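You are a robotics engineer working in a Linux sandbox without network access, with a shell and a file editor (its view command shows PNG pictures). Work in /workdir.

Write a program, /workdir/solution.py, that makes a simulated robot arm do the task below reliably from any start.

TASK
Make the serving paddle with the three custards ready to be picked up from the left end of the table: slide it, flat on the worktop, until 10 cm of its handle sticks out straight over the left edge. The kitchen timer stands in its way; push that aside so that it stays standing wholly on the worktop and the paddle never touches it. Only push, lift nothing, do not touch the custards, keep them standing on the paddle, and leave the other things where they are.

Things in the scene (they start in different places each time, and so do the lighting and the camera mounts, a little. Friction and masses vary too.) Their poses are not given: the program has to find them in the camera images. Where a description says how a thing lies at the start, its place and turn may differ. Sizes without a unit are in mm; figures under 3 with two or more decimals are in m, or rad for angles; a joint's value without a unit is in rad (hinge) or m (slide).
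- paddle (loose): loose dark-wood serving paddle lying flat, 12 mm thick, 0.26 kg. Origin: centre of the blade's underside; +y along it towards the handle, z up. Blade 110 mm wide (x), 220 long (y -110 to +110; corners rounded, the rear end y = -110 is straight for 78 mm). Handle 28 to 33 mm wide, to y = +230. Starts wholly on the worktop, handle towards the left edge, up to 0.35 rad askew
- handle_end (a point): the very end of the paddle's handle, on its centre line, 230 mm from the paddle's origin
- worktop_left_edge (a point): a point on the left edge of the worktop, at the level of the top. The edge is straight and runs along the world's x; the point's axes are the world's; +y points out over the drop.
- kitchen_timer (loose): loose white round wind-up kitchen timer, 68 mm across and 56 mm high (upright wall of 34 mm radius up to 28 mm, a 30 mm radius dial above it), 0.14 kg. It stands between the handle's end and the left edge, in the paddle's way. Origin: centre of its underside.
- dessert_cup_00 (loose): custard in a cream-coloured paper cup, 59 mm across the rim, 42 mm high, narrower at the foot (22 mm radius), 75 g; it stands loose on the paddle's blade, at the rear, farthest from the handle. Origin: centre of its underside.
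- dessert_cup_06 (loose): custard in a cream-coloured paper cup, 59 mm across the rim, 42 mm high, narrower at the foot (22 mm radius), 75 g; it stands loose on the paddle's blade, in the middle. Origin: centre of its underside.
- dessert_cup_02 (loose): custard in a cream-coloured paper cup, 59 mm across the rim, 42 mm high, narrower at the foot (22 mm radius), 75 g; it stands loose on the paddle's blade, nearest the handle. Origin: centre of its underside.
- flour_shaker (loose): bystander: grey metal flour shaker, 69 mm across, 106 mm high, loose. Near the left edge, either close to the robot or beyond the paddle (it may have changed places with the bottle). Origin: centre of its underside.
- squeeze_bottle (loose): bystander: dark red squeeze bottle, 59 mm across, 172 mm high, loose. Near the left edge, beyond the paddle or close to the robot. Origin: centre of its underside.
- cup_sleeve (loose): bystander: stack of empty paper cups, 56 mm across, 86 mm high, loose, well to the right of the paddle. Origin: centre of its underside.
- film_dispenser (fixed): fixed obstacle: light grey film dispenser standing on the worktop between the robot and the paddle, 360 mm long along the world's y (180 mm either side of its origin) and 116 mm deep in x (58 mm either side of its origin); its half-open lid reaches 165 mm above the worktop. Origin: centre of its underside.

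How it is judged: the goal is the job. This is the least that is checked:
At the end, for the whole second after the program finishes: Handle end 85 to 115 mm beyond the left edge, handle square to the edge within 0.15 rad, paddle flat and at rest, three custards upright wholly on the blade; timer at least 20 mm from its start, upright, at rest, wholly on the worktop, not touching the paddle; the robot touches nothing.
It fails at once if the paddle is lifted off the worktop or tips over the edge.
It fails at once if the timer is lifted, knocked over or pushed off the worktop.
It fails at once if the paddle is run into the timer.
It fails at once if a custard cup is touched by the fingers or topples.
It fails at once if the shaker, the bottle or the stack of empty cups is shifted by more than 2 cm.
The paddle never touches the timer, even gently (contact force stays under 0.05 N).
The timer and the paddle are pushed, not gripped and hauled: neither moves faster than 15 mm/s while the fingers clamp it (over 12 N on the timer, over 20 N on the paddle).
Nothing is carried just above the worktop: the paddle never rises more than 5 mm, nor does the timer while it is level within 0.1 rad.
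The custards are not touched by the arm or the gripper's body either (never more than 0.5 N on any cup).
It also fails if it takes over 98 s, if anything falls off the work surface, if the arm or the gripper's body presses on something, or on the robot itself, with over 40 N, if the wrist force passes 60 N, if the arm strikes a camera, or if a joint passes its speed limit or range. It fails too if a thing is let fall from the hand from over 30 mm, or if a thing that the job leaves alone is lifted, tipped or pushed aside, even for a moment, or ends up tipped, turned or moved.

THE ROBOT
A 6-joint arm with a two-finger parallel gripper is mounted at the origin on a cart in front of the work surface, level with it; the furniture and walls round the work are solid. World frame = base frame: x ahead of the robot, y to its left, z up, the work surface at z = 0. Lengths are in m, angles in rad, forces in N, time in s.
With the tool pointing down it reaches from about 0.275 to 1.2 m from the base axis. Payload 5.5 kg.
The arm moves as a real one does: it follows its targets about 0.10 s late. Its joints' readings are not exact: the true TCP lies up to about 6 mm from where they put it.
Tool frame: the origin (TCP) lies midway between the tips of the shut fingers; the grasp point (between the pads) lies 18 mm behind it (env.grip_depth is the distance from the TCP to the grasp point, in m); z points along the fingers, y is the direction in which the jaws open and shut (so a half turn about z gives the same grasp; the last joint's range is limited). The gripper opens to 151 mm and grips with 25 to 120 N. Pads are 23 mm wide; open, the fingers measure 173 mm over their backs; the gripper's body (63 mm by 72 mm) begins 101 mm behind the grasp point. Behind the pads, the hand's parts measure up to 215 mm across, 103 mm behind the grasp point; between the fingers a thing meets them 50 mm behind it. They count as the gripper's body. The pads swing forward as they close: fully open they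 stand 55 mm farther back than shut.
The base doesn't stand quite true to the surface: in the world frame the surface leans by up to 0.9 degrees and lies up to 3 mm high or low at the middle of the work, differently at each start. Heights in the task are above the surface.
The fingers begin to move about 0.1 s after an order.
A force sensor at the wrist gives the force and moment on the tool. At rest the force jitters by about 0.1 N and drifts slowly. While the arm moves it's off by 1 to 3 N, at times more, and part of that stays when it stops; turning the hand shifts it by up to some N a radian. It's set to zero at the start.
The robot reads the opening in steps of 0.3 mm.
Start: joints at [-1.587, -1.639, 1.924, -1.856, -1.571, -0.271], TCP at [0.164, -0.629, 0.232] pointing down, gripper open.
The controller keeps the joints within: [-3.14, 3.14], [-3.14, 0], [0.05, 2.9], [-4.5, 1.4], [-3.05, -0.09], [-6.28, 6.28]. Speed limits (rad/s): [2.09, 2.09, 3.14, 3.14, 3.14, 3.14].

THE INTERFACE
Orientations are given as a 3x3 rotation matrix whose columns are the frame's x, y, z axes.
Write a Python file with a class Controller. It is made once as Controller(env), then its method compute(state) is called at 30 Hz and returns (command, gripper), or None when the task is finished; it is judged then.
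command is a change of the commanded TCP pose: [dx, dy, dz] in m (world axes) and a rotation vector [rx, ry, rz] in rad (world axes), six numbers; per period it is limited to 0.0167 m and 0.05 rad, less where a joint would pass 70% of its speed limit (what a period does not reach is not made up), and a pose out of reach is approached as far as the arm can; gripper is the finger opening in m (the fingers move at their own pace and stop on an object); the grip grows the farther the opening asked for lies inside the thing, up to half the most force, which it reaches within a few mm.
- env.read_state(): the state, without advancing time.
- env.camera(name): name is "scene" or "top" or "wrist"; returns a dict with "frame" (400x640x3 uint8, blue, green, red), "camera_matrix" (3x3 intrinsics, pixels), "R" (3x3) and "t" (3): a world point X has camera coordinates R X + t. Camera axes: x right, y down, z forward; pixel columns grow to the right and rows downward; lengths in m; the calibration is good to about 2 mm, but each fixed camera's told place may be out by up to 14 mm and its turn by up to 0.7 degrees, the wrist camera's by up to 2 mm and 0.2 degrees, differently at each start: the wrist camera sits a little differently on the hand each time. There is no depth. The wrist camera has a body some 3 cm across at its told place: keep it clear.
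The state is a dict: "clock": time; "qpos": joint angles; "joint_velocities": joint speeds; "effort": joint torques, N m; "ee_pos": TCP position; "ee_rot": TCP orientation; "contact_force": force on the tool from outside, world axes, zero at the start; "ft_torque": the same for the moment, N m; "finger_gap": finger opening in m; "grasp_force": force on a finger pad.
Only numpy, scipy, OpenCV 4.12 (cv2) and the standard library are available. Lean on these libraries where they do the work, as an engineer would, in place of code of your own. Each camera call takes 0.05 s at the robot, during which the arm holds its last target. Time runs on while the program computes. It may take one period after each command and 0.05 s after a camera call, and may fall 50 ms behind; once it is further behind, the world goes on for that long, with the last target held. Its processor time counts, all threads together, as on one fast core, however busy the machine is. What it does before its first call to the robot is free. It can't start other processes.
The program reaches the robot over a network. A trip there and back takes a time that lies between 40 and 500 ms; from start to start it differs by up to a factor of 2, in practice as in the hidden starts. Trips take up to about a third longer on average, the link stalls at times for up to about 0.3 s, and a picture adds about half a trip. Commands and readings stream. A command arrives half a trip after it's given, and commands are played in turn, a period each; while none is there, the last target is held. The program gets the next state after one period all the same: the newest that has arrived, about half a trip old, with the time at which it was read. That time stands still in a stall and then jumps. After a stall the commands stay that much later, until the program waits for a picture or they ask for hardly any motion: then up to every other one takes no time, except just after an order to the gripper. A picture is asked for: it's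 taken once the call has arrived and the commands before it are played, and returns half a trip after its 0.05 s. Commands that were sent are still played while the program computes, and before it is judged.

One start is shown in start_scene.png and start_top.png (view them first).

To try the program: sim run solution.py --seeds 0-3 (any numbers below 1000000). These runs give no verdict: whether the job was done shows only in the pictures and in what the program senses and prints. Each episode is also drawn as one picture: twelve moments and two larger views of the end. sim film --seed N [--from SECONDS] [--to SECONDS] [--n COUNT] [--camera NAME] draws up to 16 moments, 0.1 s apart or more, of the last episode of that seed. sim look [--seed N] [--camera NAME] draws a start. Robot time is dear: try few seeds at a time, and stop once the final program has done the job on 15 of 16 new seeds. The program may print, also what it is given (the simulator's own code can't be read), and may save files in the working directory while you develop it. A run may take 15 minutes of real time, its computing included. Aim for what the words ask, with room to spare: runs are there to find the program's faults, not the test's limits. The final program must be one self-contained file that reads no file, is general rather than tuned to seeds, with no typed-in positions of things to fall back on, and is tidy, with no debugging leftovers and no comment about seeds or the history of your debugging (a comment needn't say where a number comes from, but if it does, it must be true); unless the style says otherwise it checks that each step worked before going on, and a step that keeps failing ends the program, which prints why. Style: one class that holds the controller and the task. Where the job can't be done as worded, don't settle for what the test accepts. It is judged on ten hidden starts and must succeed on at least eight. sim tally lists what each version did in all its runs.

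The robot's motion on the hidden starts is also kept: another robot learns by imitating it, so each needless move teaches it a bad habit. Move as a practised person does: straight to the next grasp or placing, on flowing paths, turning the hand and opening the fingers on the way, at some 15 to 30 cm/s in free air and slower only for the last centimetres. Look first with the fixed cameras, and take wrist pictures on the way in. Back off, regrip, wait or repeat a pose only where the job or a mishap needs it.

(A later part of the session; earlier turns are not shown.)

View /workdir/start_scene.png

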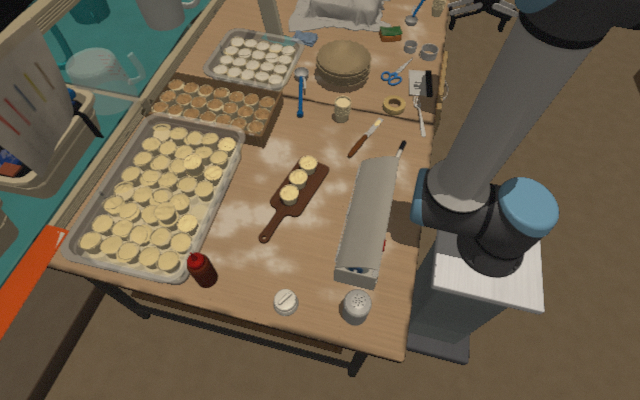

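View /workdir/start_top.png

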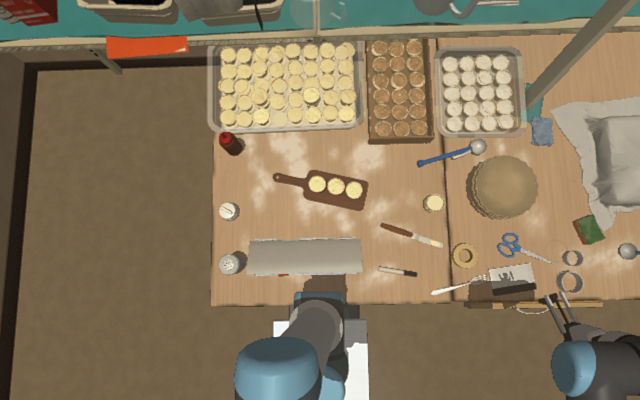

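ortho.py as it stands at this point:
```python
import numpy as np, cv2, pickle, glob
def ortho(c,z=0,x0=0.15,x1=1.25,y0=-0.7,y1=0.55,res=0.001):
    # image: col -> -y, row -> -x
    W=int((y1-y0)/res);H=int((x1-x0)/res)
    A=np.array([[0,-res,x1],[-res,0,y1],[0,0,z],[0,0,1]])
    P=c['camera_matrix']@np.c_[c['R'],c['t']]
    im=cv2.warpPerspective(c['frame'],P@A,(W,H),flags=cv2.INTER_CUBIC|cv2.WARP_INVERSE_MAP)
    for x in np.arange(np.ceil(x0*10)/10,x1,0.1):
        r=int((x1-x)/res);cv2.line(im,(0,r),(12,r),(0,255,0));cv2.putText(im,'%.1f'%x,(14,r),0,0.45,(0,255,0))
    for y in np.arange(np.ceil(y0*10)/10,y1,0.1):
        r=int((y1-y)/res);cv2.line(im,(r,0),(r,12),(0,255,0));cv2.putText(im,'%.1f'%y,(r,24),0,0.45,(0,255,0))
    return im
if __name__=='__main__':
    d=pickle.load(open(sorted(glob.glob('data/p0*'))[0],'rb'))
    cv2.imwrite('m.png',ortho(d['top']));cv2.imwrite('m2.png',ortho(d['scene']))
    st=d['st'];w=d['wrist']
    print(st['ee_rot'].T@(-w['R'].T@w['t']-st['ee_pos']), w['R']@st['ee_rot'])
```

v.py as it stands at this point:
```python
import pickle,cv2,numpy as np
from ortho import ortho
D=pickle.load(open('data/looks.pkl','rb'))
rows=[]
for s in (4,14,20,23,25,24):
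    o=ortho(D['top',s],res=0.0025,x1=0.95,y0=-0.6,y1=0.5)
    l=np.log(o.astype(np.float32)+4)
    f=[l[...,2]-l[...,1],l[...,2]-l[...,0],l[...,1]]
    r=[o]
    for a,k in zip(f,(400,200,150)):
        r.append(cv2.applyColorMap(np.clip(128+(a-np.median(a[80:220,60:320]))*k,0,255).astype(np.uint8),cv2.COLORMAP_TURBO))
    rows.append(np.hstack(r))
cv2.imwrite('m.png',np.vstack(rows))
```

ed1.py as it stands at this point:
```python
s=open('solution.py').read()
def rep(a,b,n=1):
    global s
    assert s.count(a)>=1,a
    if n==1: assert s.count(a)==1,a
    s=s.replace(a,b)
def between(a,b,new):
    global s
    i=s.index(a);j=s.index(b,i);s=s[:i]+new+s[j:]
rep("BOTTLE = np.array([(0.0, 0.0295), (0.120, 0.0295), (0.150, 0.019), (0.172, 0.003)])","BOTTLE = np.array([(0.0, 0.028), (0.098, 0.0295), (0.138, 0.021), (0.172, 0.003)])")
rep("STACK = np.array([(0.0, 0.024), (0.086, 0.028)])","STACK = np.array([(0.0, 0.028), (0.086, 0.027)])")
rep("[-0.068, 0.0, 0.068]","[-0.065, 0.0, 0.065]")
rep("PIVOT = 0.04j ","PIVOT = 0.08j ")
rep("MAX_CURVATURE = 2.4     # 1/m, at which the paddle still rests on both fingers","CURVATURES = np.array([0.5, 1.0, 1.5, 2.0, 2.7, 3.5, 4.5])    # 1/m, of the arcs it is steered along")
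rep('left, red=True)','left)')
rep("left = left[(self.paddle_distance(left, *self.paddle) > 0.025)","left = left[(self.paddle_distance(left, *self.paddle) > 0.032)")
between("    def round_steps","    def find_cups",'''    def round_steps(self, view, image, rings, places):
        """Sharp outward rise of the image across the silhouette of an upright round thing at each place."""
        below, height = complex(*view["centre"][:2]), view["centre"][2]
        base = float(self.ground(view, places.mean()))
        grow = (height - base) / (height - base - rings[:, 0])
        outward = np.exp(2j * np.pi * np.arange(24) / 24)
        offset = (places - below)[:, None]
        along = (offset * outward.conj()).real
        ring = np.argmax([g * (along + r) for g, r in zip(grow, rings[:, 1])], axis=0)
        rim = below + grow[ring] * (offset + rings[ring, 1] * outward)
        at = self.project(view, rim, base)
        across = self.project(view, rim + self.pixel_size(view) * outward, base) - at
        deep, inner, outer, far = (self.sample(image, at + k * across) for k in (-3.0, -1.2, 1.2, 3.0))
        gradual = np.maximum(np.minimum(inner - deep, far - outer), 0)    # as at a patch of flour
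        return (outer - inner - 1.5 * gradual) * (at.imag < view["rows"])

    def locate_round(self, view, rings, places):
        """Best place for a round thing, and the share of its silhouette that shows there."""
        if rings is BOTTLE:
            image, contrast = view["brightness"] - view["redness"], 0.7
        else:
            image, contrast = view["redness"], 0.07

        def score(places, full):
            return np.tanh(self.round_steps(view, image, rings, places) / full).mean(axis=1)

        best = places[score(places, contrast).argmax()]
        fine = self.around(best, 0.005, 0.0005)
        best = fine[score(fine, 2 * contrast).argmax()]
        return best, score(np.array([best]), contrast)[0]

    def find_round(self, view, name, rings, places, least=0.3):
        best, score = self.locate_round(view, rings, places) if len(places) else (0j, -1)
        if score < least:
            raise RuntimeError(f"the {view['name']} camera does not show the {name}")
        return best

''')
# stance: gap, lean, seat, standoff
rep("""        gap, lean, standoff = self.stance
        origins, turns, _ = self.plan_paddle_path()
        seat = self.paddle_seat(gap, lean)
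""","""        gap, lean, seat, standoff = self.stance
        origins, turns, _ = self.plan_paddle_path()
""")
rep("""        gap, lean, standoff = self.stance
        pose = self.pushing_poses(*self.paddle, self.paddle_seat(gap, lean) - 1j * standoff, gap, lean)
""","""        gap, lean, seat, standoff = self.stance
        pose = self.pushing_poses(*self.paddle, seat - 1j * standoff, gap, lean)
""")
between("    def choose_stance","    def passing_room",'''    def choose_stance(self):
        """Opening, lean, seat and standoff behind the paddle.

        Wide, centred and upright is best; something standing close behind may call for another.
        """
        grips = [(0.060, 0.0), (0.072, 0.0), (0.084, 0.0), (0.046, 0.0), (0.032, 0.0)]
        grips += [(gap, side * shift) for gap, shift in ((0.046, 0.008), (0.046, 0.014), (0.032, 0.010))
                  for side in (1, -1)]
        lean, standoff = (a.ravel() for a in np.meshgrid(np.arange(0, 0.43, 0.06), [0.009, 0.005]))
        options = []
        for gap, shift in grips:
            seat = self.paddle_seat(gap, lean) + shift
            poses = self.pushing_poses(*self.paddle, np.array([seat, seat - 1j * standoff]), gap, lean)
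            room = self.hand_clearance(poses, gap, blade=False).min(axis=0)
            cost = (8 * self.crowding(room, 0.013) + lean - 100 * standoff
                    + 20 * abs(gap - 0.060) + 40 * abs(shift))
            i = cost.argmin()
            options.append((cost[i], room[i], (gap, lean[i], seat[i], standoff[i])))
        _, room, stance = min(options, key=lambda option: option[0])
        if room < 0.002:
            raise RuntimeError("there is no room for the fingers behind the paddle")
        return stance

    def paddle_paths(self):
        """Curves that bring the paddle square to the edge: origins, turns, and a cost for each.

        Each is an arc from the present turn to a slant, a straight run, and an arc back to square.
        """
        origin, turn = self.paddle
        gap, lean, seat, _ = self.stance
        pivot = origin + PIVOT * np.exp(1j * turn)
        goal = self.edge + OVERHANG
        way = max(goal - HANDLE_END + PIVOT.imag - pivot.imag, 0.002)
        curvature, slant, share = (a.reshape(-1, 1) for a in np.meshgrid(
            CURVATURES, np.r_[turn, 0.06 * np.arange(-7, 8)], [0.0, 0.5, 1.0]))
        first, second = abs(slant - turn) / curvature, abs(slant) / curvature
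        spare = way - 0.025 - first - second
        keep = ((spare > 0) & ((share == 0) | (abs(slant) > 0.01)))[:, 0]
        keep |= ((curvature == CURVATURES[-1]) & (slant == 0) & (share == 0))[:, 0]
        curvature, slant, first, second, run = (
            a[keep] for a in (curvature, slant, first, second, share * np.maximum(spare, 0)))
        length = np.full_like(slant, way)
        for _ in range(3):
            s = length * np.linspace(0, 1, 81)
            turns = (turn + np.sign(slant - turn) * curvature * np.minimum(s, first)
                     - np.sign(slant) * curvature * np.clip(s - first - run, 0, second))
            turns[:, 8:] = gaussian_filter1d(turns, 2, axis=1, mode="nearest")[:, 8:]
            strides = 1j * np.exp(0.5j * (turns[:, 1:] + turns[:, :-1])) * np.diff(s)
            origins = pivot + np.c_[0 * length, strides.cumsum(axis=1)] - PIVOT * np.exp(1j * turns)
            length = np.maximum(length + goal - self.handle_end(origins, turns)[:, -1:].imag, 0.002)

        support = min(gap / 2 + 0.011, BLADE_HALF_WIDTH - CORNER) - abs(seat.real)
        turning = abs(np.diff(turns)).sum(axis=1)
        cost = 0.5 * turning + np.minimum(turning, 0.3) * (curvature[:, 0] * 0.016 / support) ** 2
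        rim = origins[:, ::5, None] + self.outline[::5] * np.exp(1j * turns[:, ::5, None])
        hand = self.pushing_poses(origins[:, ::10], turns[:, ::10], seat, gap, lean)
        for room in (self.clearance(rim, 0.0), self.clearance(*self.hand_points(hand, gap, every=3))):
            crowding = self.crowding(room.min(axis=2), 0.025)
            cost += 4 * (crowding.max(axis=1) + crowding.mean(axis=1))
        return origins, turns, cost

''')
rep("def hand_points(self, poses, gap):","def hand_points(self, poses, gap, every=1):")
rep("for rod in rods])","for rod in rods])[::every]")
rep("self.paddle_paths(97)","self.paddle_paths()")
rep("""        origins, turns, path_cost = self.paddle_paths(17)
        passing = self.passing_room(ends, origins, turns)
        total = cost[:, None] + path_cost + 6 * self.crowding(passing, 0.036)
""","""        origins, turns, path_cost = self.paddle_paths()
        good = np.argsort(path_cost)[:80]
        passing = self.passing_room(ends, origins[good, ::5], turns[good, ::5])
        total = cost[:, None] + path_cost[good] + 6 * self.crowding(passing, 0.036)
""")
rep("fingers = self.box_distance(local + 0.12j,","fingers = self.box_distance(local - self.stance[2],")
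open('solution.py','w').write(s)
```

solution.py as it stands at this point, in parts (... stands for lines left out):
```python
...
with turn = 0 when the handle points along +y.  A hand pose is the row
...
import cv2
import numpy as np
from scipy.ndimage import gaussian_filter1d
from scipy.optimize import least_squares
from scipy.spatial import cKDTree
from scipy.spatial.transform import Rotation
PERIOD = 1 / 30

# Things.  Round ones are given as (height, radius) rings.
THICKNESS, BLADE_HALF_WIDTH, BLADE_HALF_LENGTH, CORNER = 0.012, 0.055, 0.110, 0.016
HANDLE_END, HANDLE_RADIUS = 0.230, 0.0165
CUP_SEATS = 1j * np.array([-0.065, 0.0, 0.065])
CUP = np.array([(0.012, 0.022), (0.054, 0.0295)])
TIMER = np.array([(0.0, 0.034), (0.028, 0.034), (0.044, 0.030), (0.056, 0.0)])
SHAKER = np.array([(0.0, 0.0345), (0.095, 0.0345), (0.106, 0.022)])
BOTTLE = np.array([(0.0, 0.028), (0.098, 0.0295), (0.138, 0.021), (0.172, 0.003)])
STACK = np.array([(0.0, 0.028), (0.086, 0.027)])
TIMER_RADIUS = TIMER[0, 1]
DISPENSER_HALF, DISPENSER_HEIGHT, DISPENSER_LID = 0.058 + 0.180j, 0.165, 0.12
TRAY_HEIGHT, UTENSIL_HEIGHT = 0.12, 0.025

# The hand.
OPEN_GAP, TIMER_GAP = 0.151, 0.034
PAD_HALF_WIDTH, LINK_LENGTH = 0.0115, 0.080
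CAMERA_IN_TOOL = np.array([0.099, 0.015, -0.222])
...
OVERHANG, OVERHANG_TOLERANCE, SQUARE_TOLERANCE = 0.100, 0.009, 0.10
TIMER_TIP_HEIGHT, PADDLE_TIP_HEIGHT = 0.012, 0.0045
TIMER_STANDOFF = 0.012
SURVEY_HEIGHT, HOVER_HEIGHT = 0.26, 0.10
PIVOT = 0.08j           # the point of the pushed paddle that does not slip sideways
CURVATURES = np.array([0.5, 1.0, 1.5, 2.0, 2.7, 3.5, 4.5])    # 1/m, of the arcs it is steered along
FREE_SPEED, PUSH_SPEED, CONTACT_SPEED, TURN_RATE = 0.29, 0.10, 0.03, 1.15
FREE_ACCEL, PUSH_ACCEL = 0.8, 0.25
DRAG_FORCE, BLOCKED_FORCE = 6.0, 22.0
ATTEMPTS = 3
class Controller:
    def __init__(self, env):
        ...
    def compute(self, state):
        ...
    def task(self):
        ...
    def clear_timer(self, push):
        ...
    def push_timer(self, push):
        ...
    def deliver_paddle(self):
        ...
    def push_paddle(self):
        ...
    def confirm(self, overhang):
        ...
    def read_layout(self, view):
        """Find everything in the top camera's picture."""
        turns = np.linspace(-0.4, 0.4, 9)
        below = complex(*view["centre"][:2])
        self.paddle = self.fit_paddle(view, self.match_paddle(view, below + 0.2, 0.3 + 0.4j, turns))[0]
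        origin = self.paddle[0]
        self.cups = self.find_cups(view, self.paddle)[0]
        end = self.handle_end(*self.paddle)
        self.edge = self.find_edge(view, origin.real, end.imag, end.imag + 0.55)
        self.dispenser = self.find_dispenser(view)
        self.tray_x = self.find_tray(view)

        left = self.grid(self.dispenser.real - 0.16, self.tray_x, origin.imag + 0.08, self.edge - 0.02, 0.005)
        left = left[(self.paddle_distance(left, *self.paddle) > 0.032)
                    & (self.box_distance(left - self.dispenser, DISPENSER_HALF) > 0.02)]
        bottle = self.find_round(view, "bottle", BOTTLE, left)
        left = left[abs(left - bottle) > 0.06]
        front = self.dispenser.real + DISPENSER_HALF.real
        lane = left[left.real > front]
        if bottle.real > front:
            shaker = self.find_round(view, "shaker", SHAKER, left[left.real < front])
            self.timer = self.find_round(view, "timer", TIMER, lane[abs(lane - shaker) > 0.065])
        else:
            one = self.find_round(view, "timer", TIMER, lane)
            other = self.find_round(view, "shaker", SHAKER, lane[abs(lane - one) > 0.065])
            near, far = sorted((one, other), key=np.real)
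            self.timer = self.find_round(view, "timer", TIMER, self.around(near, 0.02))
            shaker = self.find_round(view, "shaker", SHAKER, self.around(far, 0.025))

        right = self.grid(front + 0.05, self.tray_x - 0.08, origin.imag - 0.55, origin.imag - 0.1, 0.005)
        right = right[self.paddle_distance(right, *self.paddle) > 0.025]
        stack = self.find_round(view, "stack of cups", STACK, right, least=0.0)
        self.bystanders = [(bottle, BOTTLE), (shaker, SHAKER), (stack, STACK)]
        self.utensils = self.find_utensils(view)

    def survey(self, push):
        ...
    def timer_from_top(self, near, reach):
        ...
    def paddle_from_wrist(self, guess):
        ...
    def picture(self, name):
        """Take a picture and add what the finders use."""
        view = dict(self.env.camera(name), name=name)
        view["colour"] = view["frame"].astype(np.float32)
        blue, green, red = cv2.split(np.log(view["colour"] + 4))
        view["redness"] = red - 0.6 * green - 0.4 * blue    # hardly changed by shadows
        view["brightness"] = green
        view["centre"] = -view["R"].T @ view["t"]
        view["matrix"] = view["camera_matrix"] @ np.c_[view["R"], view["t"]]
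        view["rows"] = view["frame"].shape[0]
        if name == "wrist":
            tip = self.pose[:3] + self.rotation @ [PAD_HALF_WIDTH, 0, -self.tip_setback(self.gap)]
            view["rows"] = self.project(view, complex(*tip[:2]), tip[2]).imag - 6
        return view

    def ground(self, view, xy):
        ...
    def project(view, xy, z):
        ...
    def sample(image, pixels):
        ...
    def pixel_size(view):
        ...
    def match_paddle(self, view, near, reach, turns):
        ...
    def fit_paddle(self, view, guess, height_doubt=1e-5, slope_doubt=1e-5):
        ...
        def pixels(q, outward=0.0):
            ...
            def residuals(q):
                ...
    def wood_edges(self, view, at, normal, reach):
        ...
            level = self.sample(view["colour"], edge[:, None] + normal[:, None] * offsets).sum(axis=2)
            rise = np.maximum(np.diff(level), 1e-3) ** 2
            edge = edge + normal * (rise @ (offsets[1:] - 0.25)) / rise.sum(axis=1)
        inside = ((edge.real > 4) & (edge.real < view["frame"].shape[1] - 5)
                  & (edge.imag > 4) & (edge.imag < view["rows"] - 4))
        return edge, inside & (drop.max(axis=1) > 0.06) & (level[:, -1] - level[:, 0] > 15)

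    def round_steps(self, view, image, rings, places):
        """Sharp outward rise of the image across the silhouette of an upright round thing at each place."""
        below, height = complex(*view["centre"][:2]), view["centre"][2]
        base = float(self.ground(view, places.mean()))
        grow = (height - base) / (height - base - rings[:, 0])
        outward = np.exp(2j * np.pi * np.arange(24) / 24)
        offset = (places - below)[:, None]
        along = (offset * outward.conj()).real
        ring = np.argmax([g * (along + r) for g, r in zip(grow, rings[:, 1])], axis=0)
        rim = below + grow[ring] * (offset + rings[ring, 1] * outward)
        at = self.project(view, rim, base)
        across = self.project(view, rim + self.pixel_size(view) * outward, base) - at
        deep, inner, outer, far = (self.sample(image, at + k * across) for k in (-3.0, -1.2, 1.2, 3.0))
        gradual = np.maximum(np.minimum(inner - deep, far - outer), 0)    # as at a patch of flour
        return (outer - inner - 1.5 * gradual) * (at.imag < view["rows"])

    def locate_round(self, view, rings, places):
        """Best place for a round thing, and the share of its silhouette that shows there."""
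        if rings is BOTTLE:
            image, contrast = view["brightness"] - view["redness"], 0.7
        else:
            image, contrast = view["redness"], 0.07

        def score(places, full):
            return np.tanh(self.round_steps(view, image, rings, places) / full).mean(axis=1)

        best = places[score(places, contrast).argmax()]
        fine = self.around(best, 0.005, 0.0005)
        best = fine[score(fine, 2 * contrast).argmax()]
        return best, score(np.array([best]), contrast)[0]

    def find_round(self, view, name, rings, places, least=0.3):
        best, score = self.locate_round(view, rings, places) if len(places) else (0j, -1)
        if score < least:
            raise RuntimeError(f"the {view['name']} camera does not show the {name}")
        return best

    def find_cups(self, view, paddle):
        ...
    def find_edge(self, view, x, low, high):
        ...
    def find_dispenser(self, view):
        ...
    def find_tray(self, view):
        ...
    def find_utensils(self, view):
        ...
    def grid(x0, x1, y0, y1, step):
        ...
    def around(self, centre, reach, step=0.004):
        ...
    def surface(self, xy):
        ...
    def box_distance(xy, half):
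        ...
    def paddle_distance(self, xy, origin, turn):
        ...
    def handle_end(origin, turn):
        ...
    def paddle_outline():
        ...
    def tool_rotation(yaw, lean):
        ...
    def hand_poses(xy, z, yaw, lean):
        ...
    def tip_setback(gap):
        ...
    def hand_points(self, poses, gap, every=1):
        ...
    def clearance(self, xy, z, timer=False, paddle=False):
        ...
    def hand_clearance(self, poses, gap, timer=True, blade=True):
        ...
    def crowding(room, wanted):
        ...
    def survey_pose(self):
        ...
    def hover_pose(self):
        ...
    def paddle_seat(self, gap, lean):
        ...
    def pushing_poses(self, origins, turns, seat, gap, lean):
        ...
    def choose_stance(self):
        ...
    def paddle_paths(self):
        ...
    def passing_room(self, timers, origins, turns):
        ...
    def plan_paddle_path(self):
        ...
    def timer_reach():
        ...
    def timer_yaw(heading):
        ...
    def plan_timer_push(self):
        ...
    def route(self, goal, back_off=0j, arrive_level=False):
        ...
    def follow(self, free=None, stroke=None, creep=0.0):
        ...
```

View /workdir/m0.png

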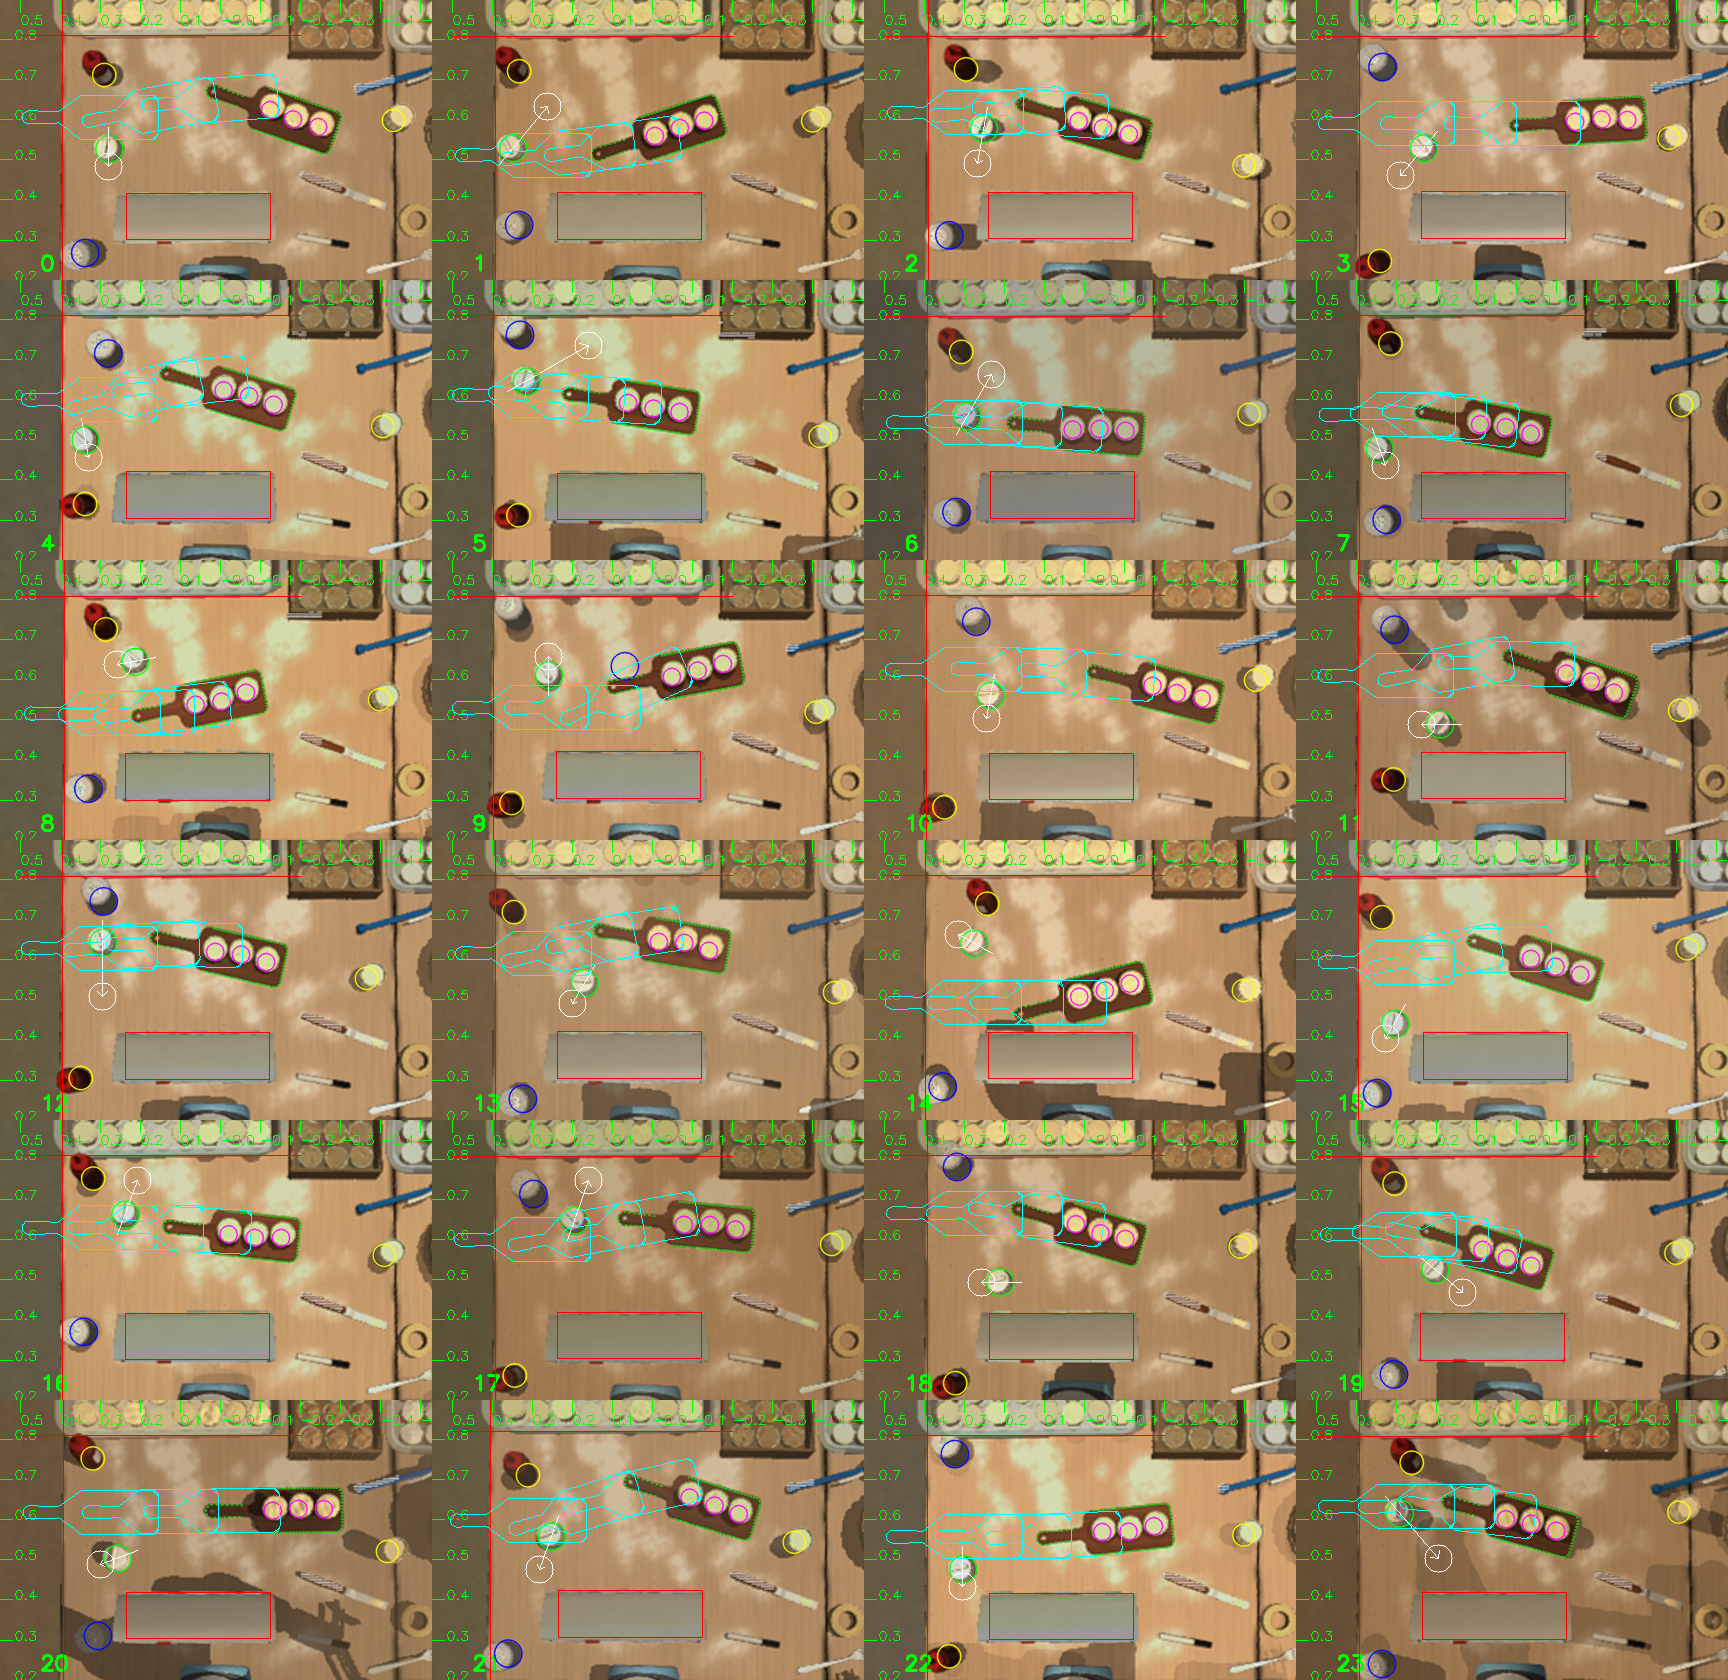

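```bash
cd /workdir; cat > v.py <<'E'
import pickle,cv2,numpy as np
from ortho import ortho
D=pickle.load(open('data/looks.pkl','rb'))
cols=[]
for s in (9,64,83,107,51,8,32,93):
    o=ortho(D['top',s],res=0.0015,x0=0.4,x1=0.87,y0=0.05,y1=0.43)
    l=np.log(o.astype(np.float32)+4)
    f=[l[...,2]-0.6*l[...,1]-0.4*l[...,0],l[...,2]-l[...,0],l[...,1]-l[...,0]]
    r=[o]
    for a,k in zip(f,(300,250,500)):
        r.append(cv2.applyColorMap(np.clip(160+(a-np.median(a))*k,0,255).astype(np.uint8),cv2.COLORMAP_TURBO))
    cols.append(np.vstack(r))
cv2.imwrite('m.png',np.hstack(cols))
E
python3 v.py
```

View /workdir/m.png

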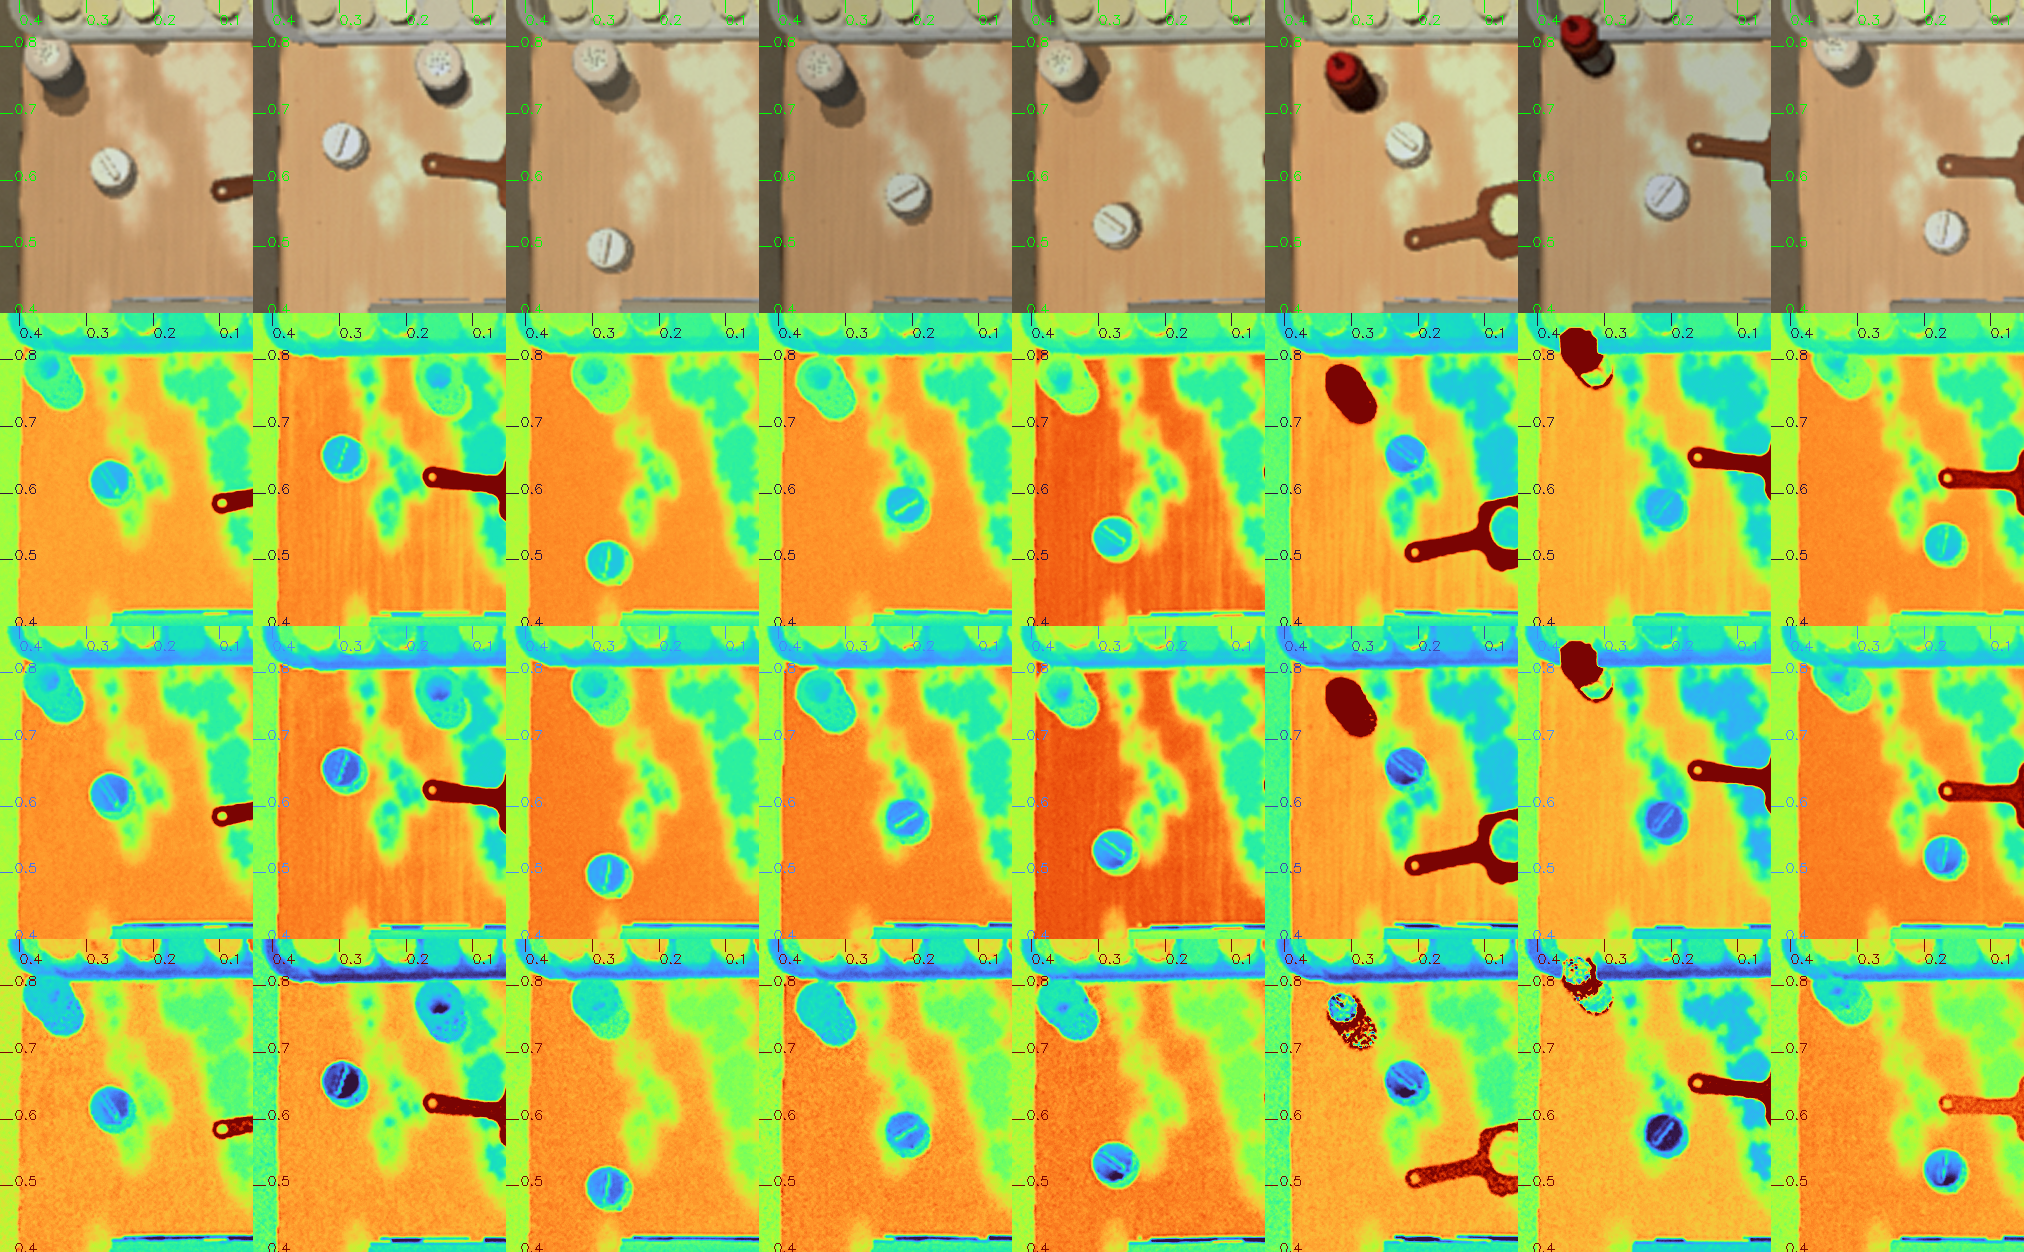

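```bash
cd /workdir; cat > ed2.py <<'E'
exec(open('ed1.py').read().split('rep("BOTTLE')[0])
rep('''        view["brightness"] = green
''','''        view["yellowness"] = green - blue                   # parts white and grey things from flour
        view["brightness"] = green
''')
rep('''        else:
            image, contrast = view["redness"], 0.07
''','''        elif rings is TIMER or rings is SHAKER:
            image, contrast = view["yellowness"], 0.07
        else:
            image, contrast = view["redness"], 0.07
''')
open('solution.py','w').write(s)
E
python3 ed2.py; cat > tune.py <<'E'
import pickle,cv2,numpy as np
import solution as S
from scipy.optimize import minimize
D=pickle.load(open('data/looks.pkl','rb'))
class Env:
    def camera(s,n): return D[n,s.seed]
Cs=[]
for seed in range(120):
    e=Env();e.seed=seed;c=S.Controller(e);v=c.picture('top');c.read_layout(v);Cs.append((c,v))
def sc(c,v,rings,pl,full=0.07,key='yellowness'): return np.tanh(c.round_steps(v,v[key],rings,pl)/full).mean(1)
import itertools
res=[]
for r0,z1,r1 in itertools.product((0.030,0.032,0.0345),(0.085,0.095,0.102),(0.031,0.033,0.0345)):
    R=np.array([(0,r0),(z1,r1),(0.106,0.02)])
    res.append((np.mean([sc(c,v,R,c.around(c.bystanders[1][0],0.006,0.001),0.2).max() for c,v in Cs[::2]]),r0,z1,r1))
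print(sorted(res)[-5:])
res=[]
for r0,z1 in itertools.product((0.032,0.033,0.034),(0.035,0.04,0.044,0.05)):
    R=np.array([(0,r0),(0.028,r0),(z1,0.03)])
    res.append((np.mean([sc(c,v,R,c.around(c.timer,0.006,0.001),0.2).max() for c,v in Cs[::2]]),r0,z1))
print(sorted(res)[-5:])
for full in (0.07,0.12):
  out=[]
  for i,(c,v) in enumerate(Cs):
    pl=c.grid(0.2,c.tray_x,c.paddle[0].imag+0.08,c.edge-0.02,0.005).ravel()
    pl=pl[(c.paddle_distance(pl,*c.paddle)>0.032)&(c.box_distance(pl-c.dispenser,S.DISPENSER_HALF)>0.02)&(abs(pl-c.bystanders[0][0])>0.06)&(abs(pl-c.bystanders[1][0])>0.065)&(abs(pl-c.timer)>0.065)]
    f=max(sc(c,v,S.SHAKER,pl,full).max(),sc(c,v,S.TIMER,pl,full).max())
    a=sc(c,v,S.SHAKER,c.around(c.bystanders[1][0]+0.002+0.002j,0.01,0.005),full).max();b=sc(c,v,S.TIMER,c.around(c.timer+0.002+0.002j,0.01,0.005),full).max()
    out.append((round(float(min(a,b)-f),2),i,round(float(a),2),round(float(b),2),round(float(f),2)))
  print(full,sorted(out)[:10])
E
python3 tune.py
```

```text
[(np.float32(0.6596779), 0.032, 0.102, 0.033), (np.float32(0.66156447), 0.032, 0.095, 0.033), (np.float32(0.6622584), 0.03, 0.095, 0.0345), (np.float32(0.6650687), 0.03, 0.102, 0.0345), (np.float32(0.66630083), 0.032, 0.095, 0.0345)]
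[(np.float32(0.6499535), 0.033, 0.04), (np.float32(0.65067756), 0.033, 0.035), (np.float32(0.65421957), 0.032, 0.044), (np.float32(0.6553625), 0.032, 0.035), (np.float32(0.65742654), 0.032, 0.04)]
0.07 [(0.03, 64, 0.45, 0.92, 0.42), (0.06, 83, 0.46, 0.94, 0.41), (0.12, 38, 0.55, 0.79, 0.43), (0.16, 79, 0.63, 0.73, 0.47), (0.19, 9, 0.65, 0.83, 0.46), (0.2, 51, 0.62, 0.94, 0.43), (0.2, 93, 0.59, 0.87, 0.4), (0.21, 25, 0.65, 0.93, 0.44), (0.21, 80, 0.67, 0.8, 0.46), (0.22, 57, 0.68, 0.89, 0.46)]
0.12 [(-0.06, 64, 0.33, 0.78, 0.39), (-0.0, 83, 0.36, 0.77, 0.36), (0.04, 38, 0.45, 0.62, 0.41), (0.06, 79, 0.49, 0.53, 0.43), (0.07, 93, 0.45, 0.71, 0.38), (0.1, 25, 0.49, 0.77, 0.4), (0.1, 57, 0.54, 0.74, 0.44), (0.1, 102, 0.85, 0.5, 0.4), (0.11, 9, 0.55, 0.63, 0.44), (0.11, 12, 0.53, 0.79, 0.42)]
```

```bash
cd /workdir; cat > ed3.py <<'E'
exec(open('ed1.py').read().split('rep("BOTTLE')[0])
rep("SHAKER = np.array([(0.0, 0.0345), (0.095, 0.0345), (0.106, 0.022)])","SHAKER = np.array([(0.0, 0.032), (0.095, 0.0345), (0.106, 0.022)])")
rep("TIMER = np.array([(0.0, 0.034), (0.028, 0.034), (0.044, 0.030), (0.056, 0.0)])","TIMER = np.array([(0.0, 0.033), (0.028, 0.034), (0.041, 0.030), (0.056, 0.0)])")
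rep("TIMER_RADIUS = TIMER[0, 1]","TIMER_RADIUS = TIMER[1, 1]")
between("    def round_steps","    def find_round",'''    def round_score(self, view, rings, places, strictness=1.0):
        """How well the picture shows, at each place, the silhouette of an upright round thing (at best 1)."""
        below, height = complex(*view["centre"][:2]), view["centre"][2]
        base = float(self.ground(view, places.mean()))
        grow = (height - base) / (height - base - rings[:, 0])
        outward = np.exp(2j * np.pi * np.arange(24) / 24)
        offset = (places - below)[:, None]
        along = (offset * outward.conj()).real
        ring = np.argmax([g * (along + r) for g, r in zip(grow, rings[:, 1])], axis=0)
        rim = below + grow[ring] * (offset + rings[ring, 1] * outward)
        at = self.project(view, rim, base)
        across = self.project(view, rim + self.pixel_size(view) * outward, base) - at
        profile = [at + k * across for k in (-3.0, -1.2, 1.2, 3.0)]

        def step(image, contrast):
            deep, inner, outer, far = (self.sample(image, pixels) for pixels in profile)
            gradual = np.median([inner - deep, far - outer, 0 * far], axis=0)    # as at a patch of flour
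            return np.tanh((outer - inner - 1.2 * gradual) / (contrast * strictness))

        if rings is BOTTLE:
            score = step(view["brightness"] - view["redness"], 0.7)
        elif rings is TIMER or rings is SHAKER:
            score = 0.65 * step(view["yellowness"], 0.05) + 0.35 * abs(step(view["brightness"], 0.15))
            score *= self.sample(view["redness"], profile[2]) < np.median(view["redness"]) + 0.22
        else:
            score = step(view["redness"], 0.07)
        return (score * (at.imag < view["rows"])).mean(axis=1)

    def locate_round(self, view, rings, places):
        """Best of the places for a round thing, refined, and its score."""
        best = places[self.round_score(view, rings, places).argmax()]
        fine = self.around(best, 0.005, 0.0005)
        best = fine[self.round_score(view, rings, fine, strictness=2.5).argmax()]
        return best, self.round_score(view, rings, np.array([best]))[0]

''')
open('solution.py','w').write(s)
E
python3 ed3.py; cat > tune.py <<'E'
import pickle,cv2,numpy as np
import solution as S
D=pickle.load(open('data/looks.pkl','rb'))
class Env:
    def camera(s,n): return D[n,s.seed]
out=[]
for i in range(120):
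    e=Env();e.seed=i;c=S.Controller(e);v=c.picture('top');c.read_layout(v)
    sc=lambda R,p:c.round_score(v,R,p)
    pl=c.grid(0.2,c.tray_x,c.paddle[0].imag+0.08,c.edge-0.02,0.005).ravel()
    pl=pl[(c.paddle_distance(pl,*c.paddle)>0.032)&(c.box_distance(pl-c.dispenser,S.DISPENSER_HALF)>0.02)&(abs(pl-c.bystanders[0][0])>0.06)&(abs(pl-c.bystanders[1][0])>0.065)&(abs(pl-c.timer)>0.065)]
    F=np.maximum(sc(S.SHAKER,pl),sc(S.TIMER,pl));f=F.max()
    a=sc(S.SHAKER,c.around(c.bystanders[1][0]+0.002+0.002j,0.01,0.005)).max();b=sc(S.TIMER,c.around(c.timer+0.002+0.002j,0.01,0.005)).max()
    out.append((round(float(min(a,b)-f),2),i,round(float(a),2),round(float(b),2),round(float(f),2),complex(np.round(pl[F.argmax()],2)),round(float(np.median(v['redness'])-c.sample(v['redness'],c.project(v,pl[:,None],0.)).mean()),2)))
for o in sorted(out)[:12]: print(o)
E
python3 tune.py
```

```text
(0.03, 8, 0.38, 0.76, 0.35, (0.79+0.27j), -0.17)
(0.04, 43, 0.87, 0.5, 0.46, (0.21+0.07j), -0.14)
(0.09, 83, 0.62, 0.9, 0.53, (0.22+0.08j), -0.11)
(0.12, 36, 0.8, 0.66, 0.54, (0.22+0.07j), -0.13)
(0.13, 5, 0.62, 0.64, 0.49, (0.77+0.27j), -0.14)
(0.14, 22, 0.62, 0.53, 0.39, (0.76+0.16j), -0.13)
(0.16, 9, 0.71, 0.9, 0.55, (0.22+0.08j), -0.11)
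(0.16, 59, 0.65, 0.86, 0.49, (0.22+0.07j), -0.13)
(0.16, 103, 0.74, 0.89, 0.58, (0.22+0.07j), -0.09)
(0.18, 57, 0.73, 0.89, 0.55, (0.22+0.08j), -0.08)
(0.19, 80, 0.73, 0.86, 0.53, (0.22+0.08j), -0.07)
(0.2, 51, 0.62, 0.71, 0.42, (0.48-0.08j), -0.12)
```

```bash
cd /workdir; cat > ed4.py <<'E'
exec(open('ed1.py').read().split('rep("BOTTLE')[0])
rep('''< np.median(view["redness"]) + 0.22''','''< view["bare wood"] + 0.12    # not the paddle's rim''')
rep('''        view["brightness"] = green
''','''        view["brightness"] = green
        view["bare wood"] = np.percentile(view["redness"][::4, ::4], 88)
''')
rep('left[left.real < front])','left[(left.real < front) & (left.imag > self.dispenser.imag + 0.1)])')
open('solution.py','w').write(s)
E
python3 ed4.py; sed -i 's/pl=pl\[(c.paddle/pl=pl[((pl.real>0.42)|(pl.imag>0.16))\&(c.paddle/; s/np.median(v\[.redness.\])/v["bare wood"]/' tune.py; python3 tune.py;  OMP_NUM_THREADS=1 python3 off.py 0 120 > off.txt; python3 - <<'E'
import re
for l in open('/workdir/off.txt'):
    m=re.search(r'room (-?\d+) \| push (\d+) hand (-?\d+) tim (-?\d+) \| pass (-?\d+) pad (-?\d+) k ([\d.]+)',l)
    if not m: print(l,end='');continue
    r,p,h,t,pa,pd,k=map(float,m.groups())
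    if r<10 or h<12 or t<14 or pa<25 or pd<18 or k>3.6: print(l,end='')
E
```

```text
(0.23, 83, 0.62, 0.9, 0.38, (0.76+0.16j), 0.08)
(0.28, 80, 0.73, 0.86, 0.45, (0.48-0.07j), 0.05)
(0.29, 57, 0.73, 0.89, 0.44, (0.48-0.07j), 0.05)
(0.31, 59, 0.65, 0.86, 0.34, (0.76+0.16j), 0.04)
(0.32, 25, 0.72, 0.88, 0.4, (0.48-0.07j), 0.05)
(0.33, 51, 0.75, 0.89, 0.42, (0.48-0.07j), 0.1)
(0.34, 76, 0.75, 0.89, 0.41, (0.77+0.15j), 0.04)
(0.34, 103, 0.74, 0.89, 0.4, (0.48-0.07j), 0.06)
(0.35, 9, 0.71, 0.9, 0.36, (0.76+0.16j), 0.05)
(0.35, 38, 0.73, 0.86, 0.38, (0.48-0.07j), 0.06)
(0.35, 64, 0.76, 0.91, 0.41, (0.67+0.09j), 0.06)
(0.35, 72, 0.96, 0.75, 0.39, (0.8+0.27j), 0.04)
3 t 0.15 0.05 0.03 e393 t810 d364,58 st [0.032 0.3   0.    0.005] room 6 | push 90 hand 24 tim 31 | pass 39 pad 30 k 0.5 [0.97, 0.9, 0.97, 0.9, 0.97, 0.89]
12 t 0.12 0.03 0.02 e395 t810 d361,57 st [0.06  0.    0.    0.009] room 21 | push 135 hand 4 tim 49 | pass 32 pad 27 k 2.0 [0.97, 0.97, 0.84, 0.97, 0.84, 0.87]
14 t 0.10 0.04 0.02 e397 t811 d362,59 st [0.06  0.    0.    0.009] room 18 | push 45 hand 24 tim 40 | pass 82 pad 17 k 4.5 [0.95, 0.96, 0.91, 0.85]
35 t 0.13 0.04 0.03 e394 t812 d360,56 st [0.06  0.    0.    0.009] room 16 | push 105 hand 8 tim 24 | pass 27 pad 22 k 2.0 [0.84, 0.95, 0.95, 0.95]
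36 t 0.15 0.04 0.03 e394 t810 d358,56 st [0.06  0.    0.    0.009] room 19 | push 45 hand 10 tim 26 | pass 33 pad 22 k 2.0 [0.92, 0.95, 0.89, 0.95, 0.89, 0.91]
46 t 0.17 0.06 0.03 e395 t808 d365,57 st [0.032 0.3   0.01  0.005] room 6 | push 105 hand 23 tim 39 | pass 43 pad 21 k 0.5 [0.95, 0.97, 0.92, 0.97, 0.92, 0.85]
55 t 0.12 0.04 0.02 e396 t810 d361,58 st [0.084 0.    0.    0.009] room 9 | push 45 hand 61 tim 23 | pass 47 pad 28 k 1.0 [0.85, 0.98, 0.94, 0.98, 0.94, 0.93]
60 t 0.09 0.04 0.02 e388 t810 d361,56 st [0.06  0.    0.    0.009] room 20 | push 75 hand 24 tim 62 | pass 45 pad 16 k 4.5 [0.82, 0.93, 0.85, 0.9]
63 t 0.08 0.04 0.02 e389 t811 d362,60 st [0.06  0.    0.    0.009] room 21 | push 75 hand 44 tim 27 | pass 38 pad 8 k 4.5 [0.9, 0.94, 0.91, 0.78]
66 t 0.10 0.04 0.02 e394 t812 d363,59 st [0.06  0.    0.    0.009] room 21 | push 75 hand 25 tim 39 | pass 36 pad -2 k 4.5 [0.99, 0.9, 0.94, 0.9, 0.94, 0.89]
70 t 0.11 0.04 0.03 e388 t811 d356,56 st [0.06  0.    0.    0.009] room 22 | push 195 hand 16 tim 38 | pass 34 pad 14 k 1.5 [0.87, 0.95, 0.9, 0.78]
84 t 0.07 0.02 0.01 e392 t811 d362,57 st [0.06  0.    0.    0.009] room 22 | push 180 hand 9 tim 13 | pass 35 pad 83 k 1.5 [0.88, 0.95, 0.89, 0.82]
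92 t 0.13 0.06 0.03 e395 t809 d363,57 st [0.032 0.06  0.01  0.009] room 11 | push 75 hand 60 tim 30 | pass 37 pad 10 k 1.0 [0.92, 0.95, 0.95, 0.94]
96 t 0.09 0.03 0.02 e396 t810 d364,55 st [0.06  0.    0.    0.009] room 21 | push 180 hand 9 tim 22 | pass 41 pad 29 k 0.5 [0.75, 0.91, 0.87, 0.87]
101 t 0.12 0.04 0.03 e394 t812 d360,56 st [0.032 0.24  0.01  0.005] room 5 | push 75 hand 6 tim 22 | pass 30 pad 21 k 0.5 [0.97, 0.97, 0.96, 0.89]
110 t 0.09 0.03 0.02 e384 t810 d367,64 st [0.06  0.    0.    0.009] room 22 | push 45 hand 5 tim 22 | pass 78 pad 47 k 0.2 [0.99, 0.96, 0.89, 0.85]
117 t 0.12 0.04 0.03 e391 t812 d363,56 st [0.06  0.    0.    0.009] room 17 | push 60 hand 11 tim 27 | pass 28 pad 29 k 0.5 [0.97, 0.98, 0.93, 0.89]
```

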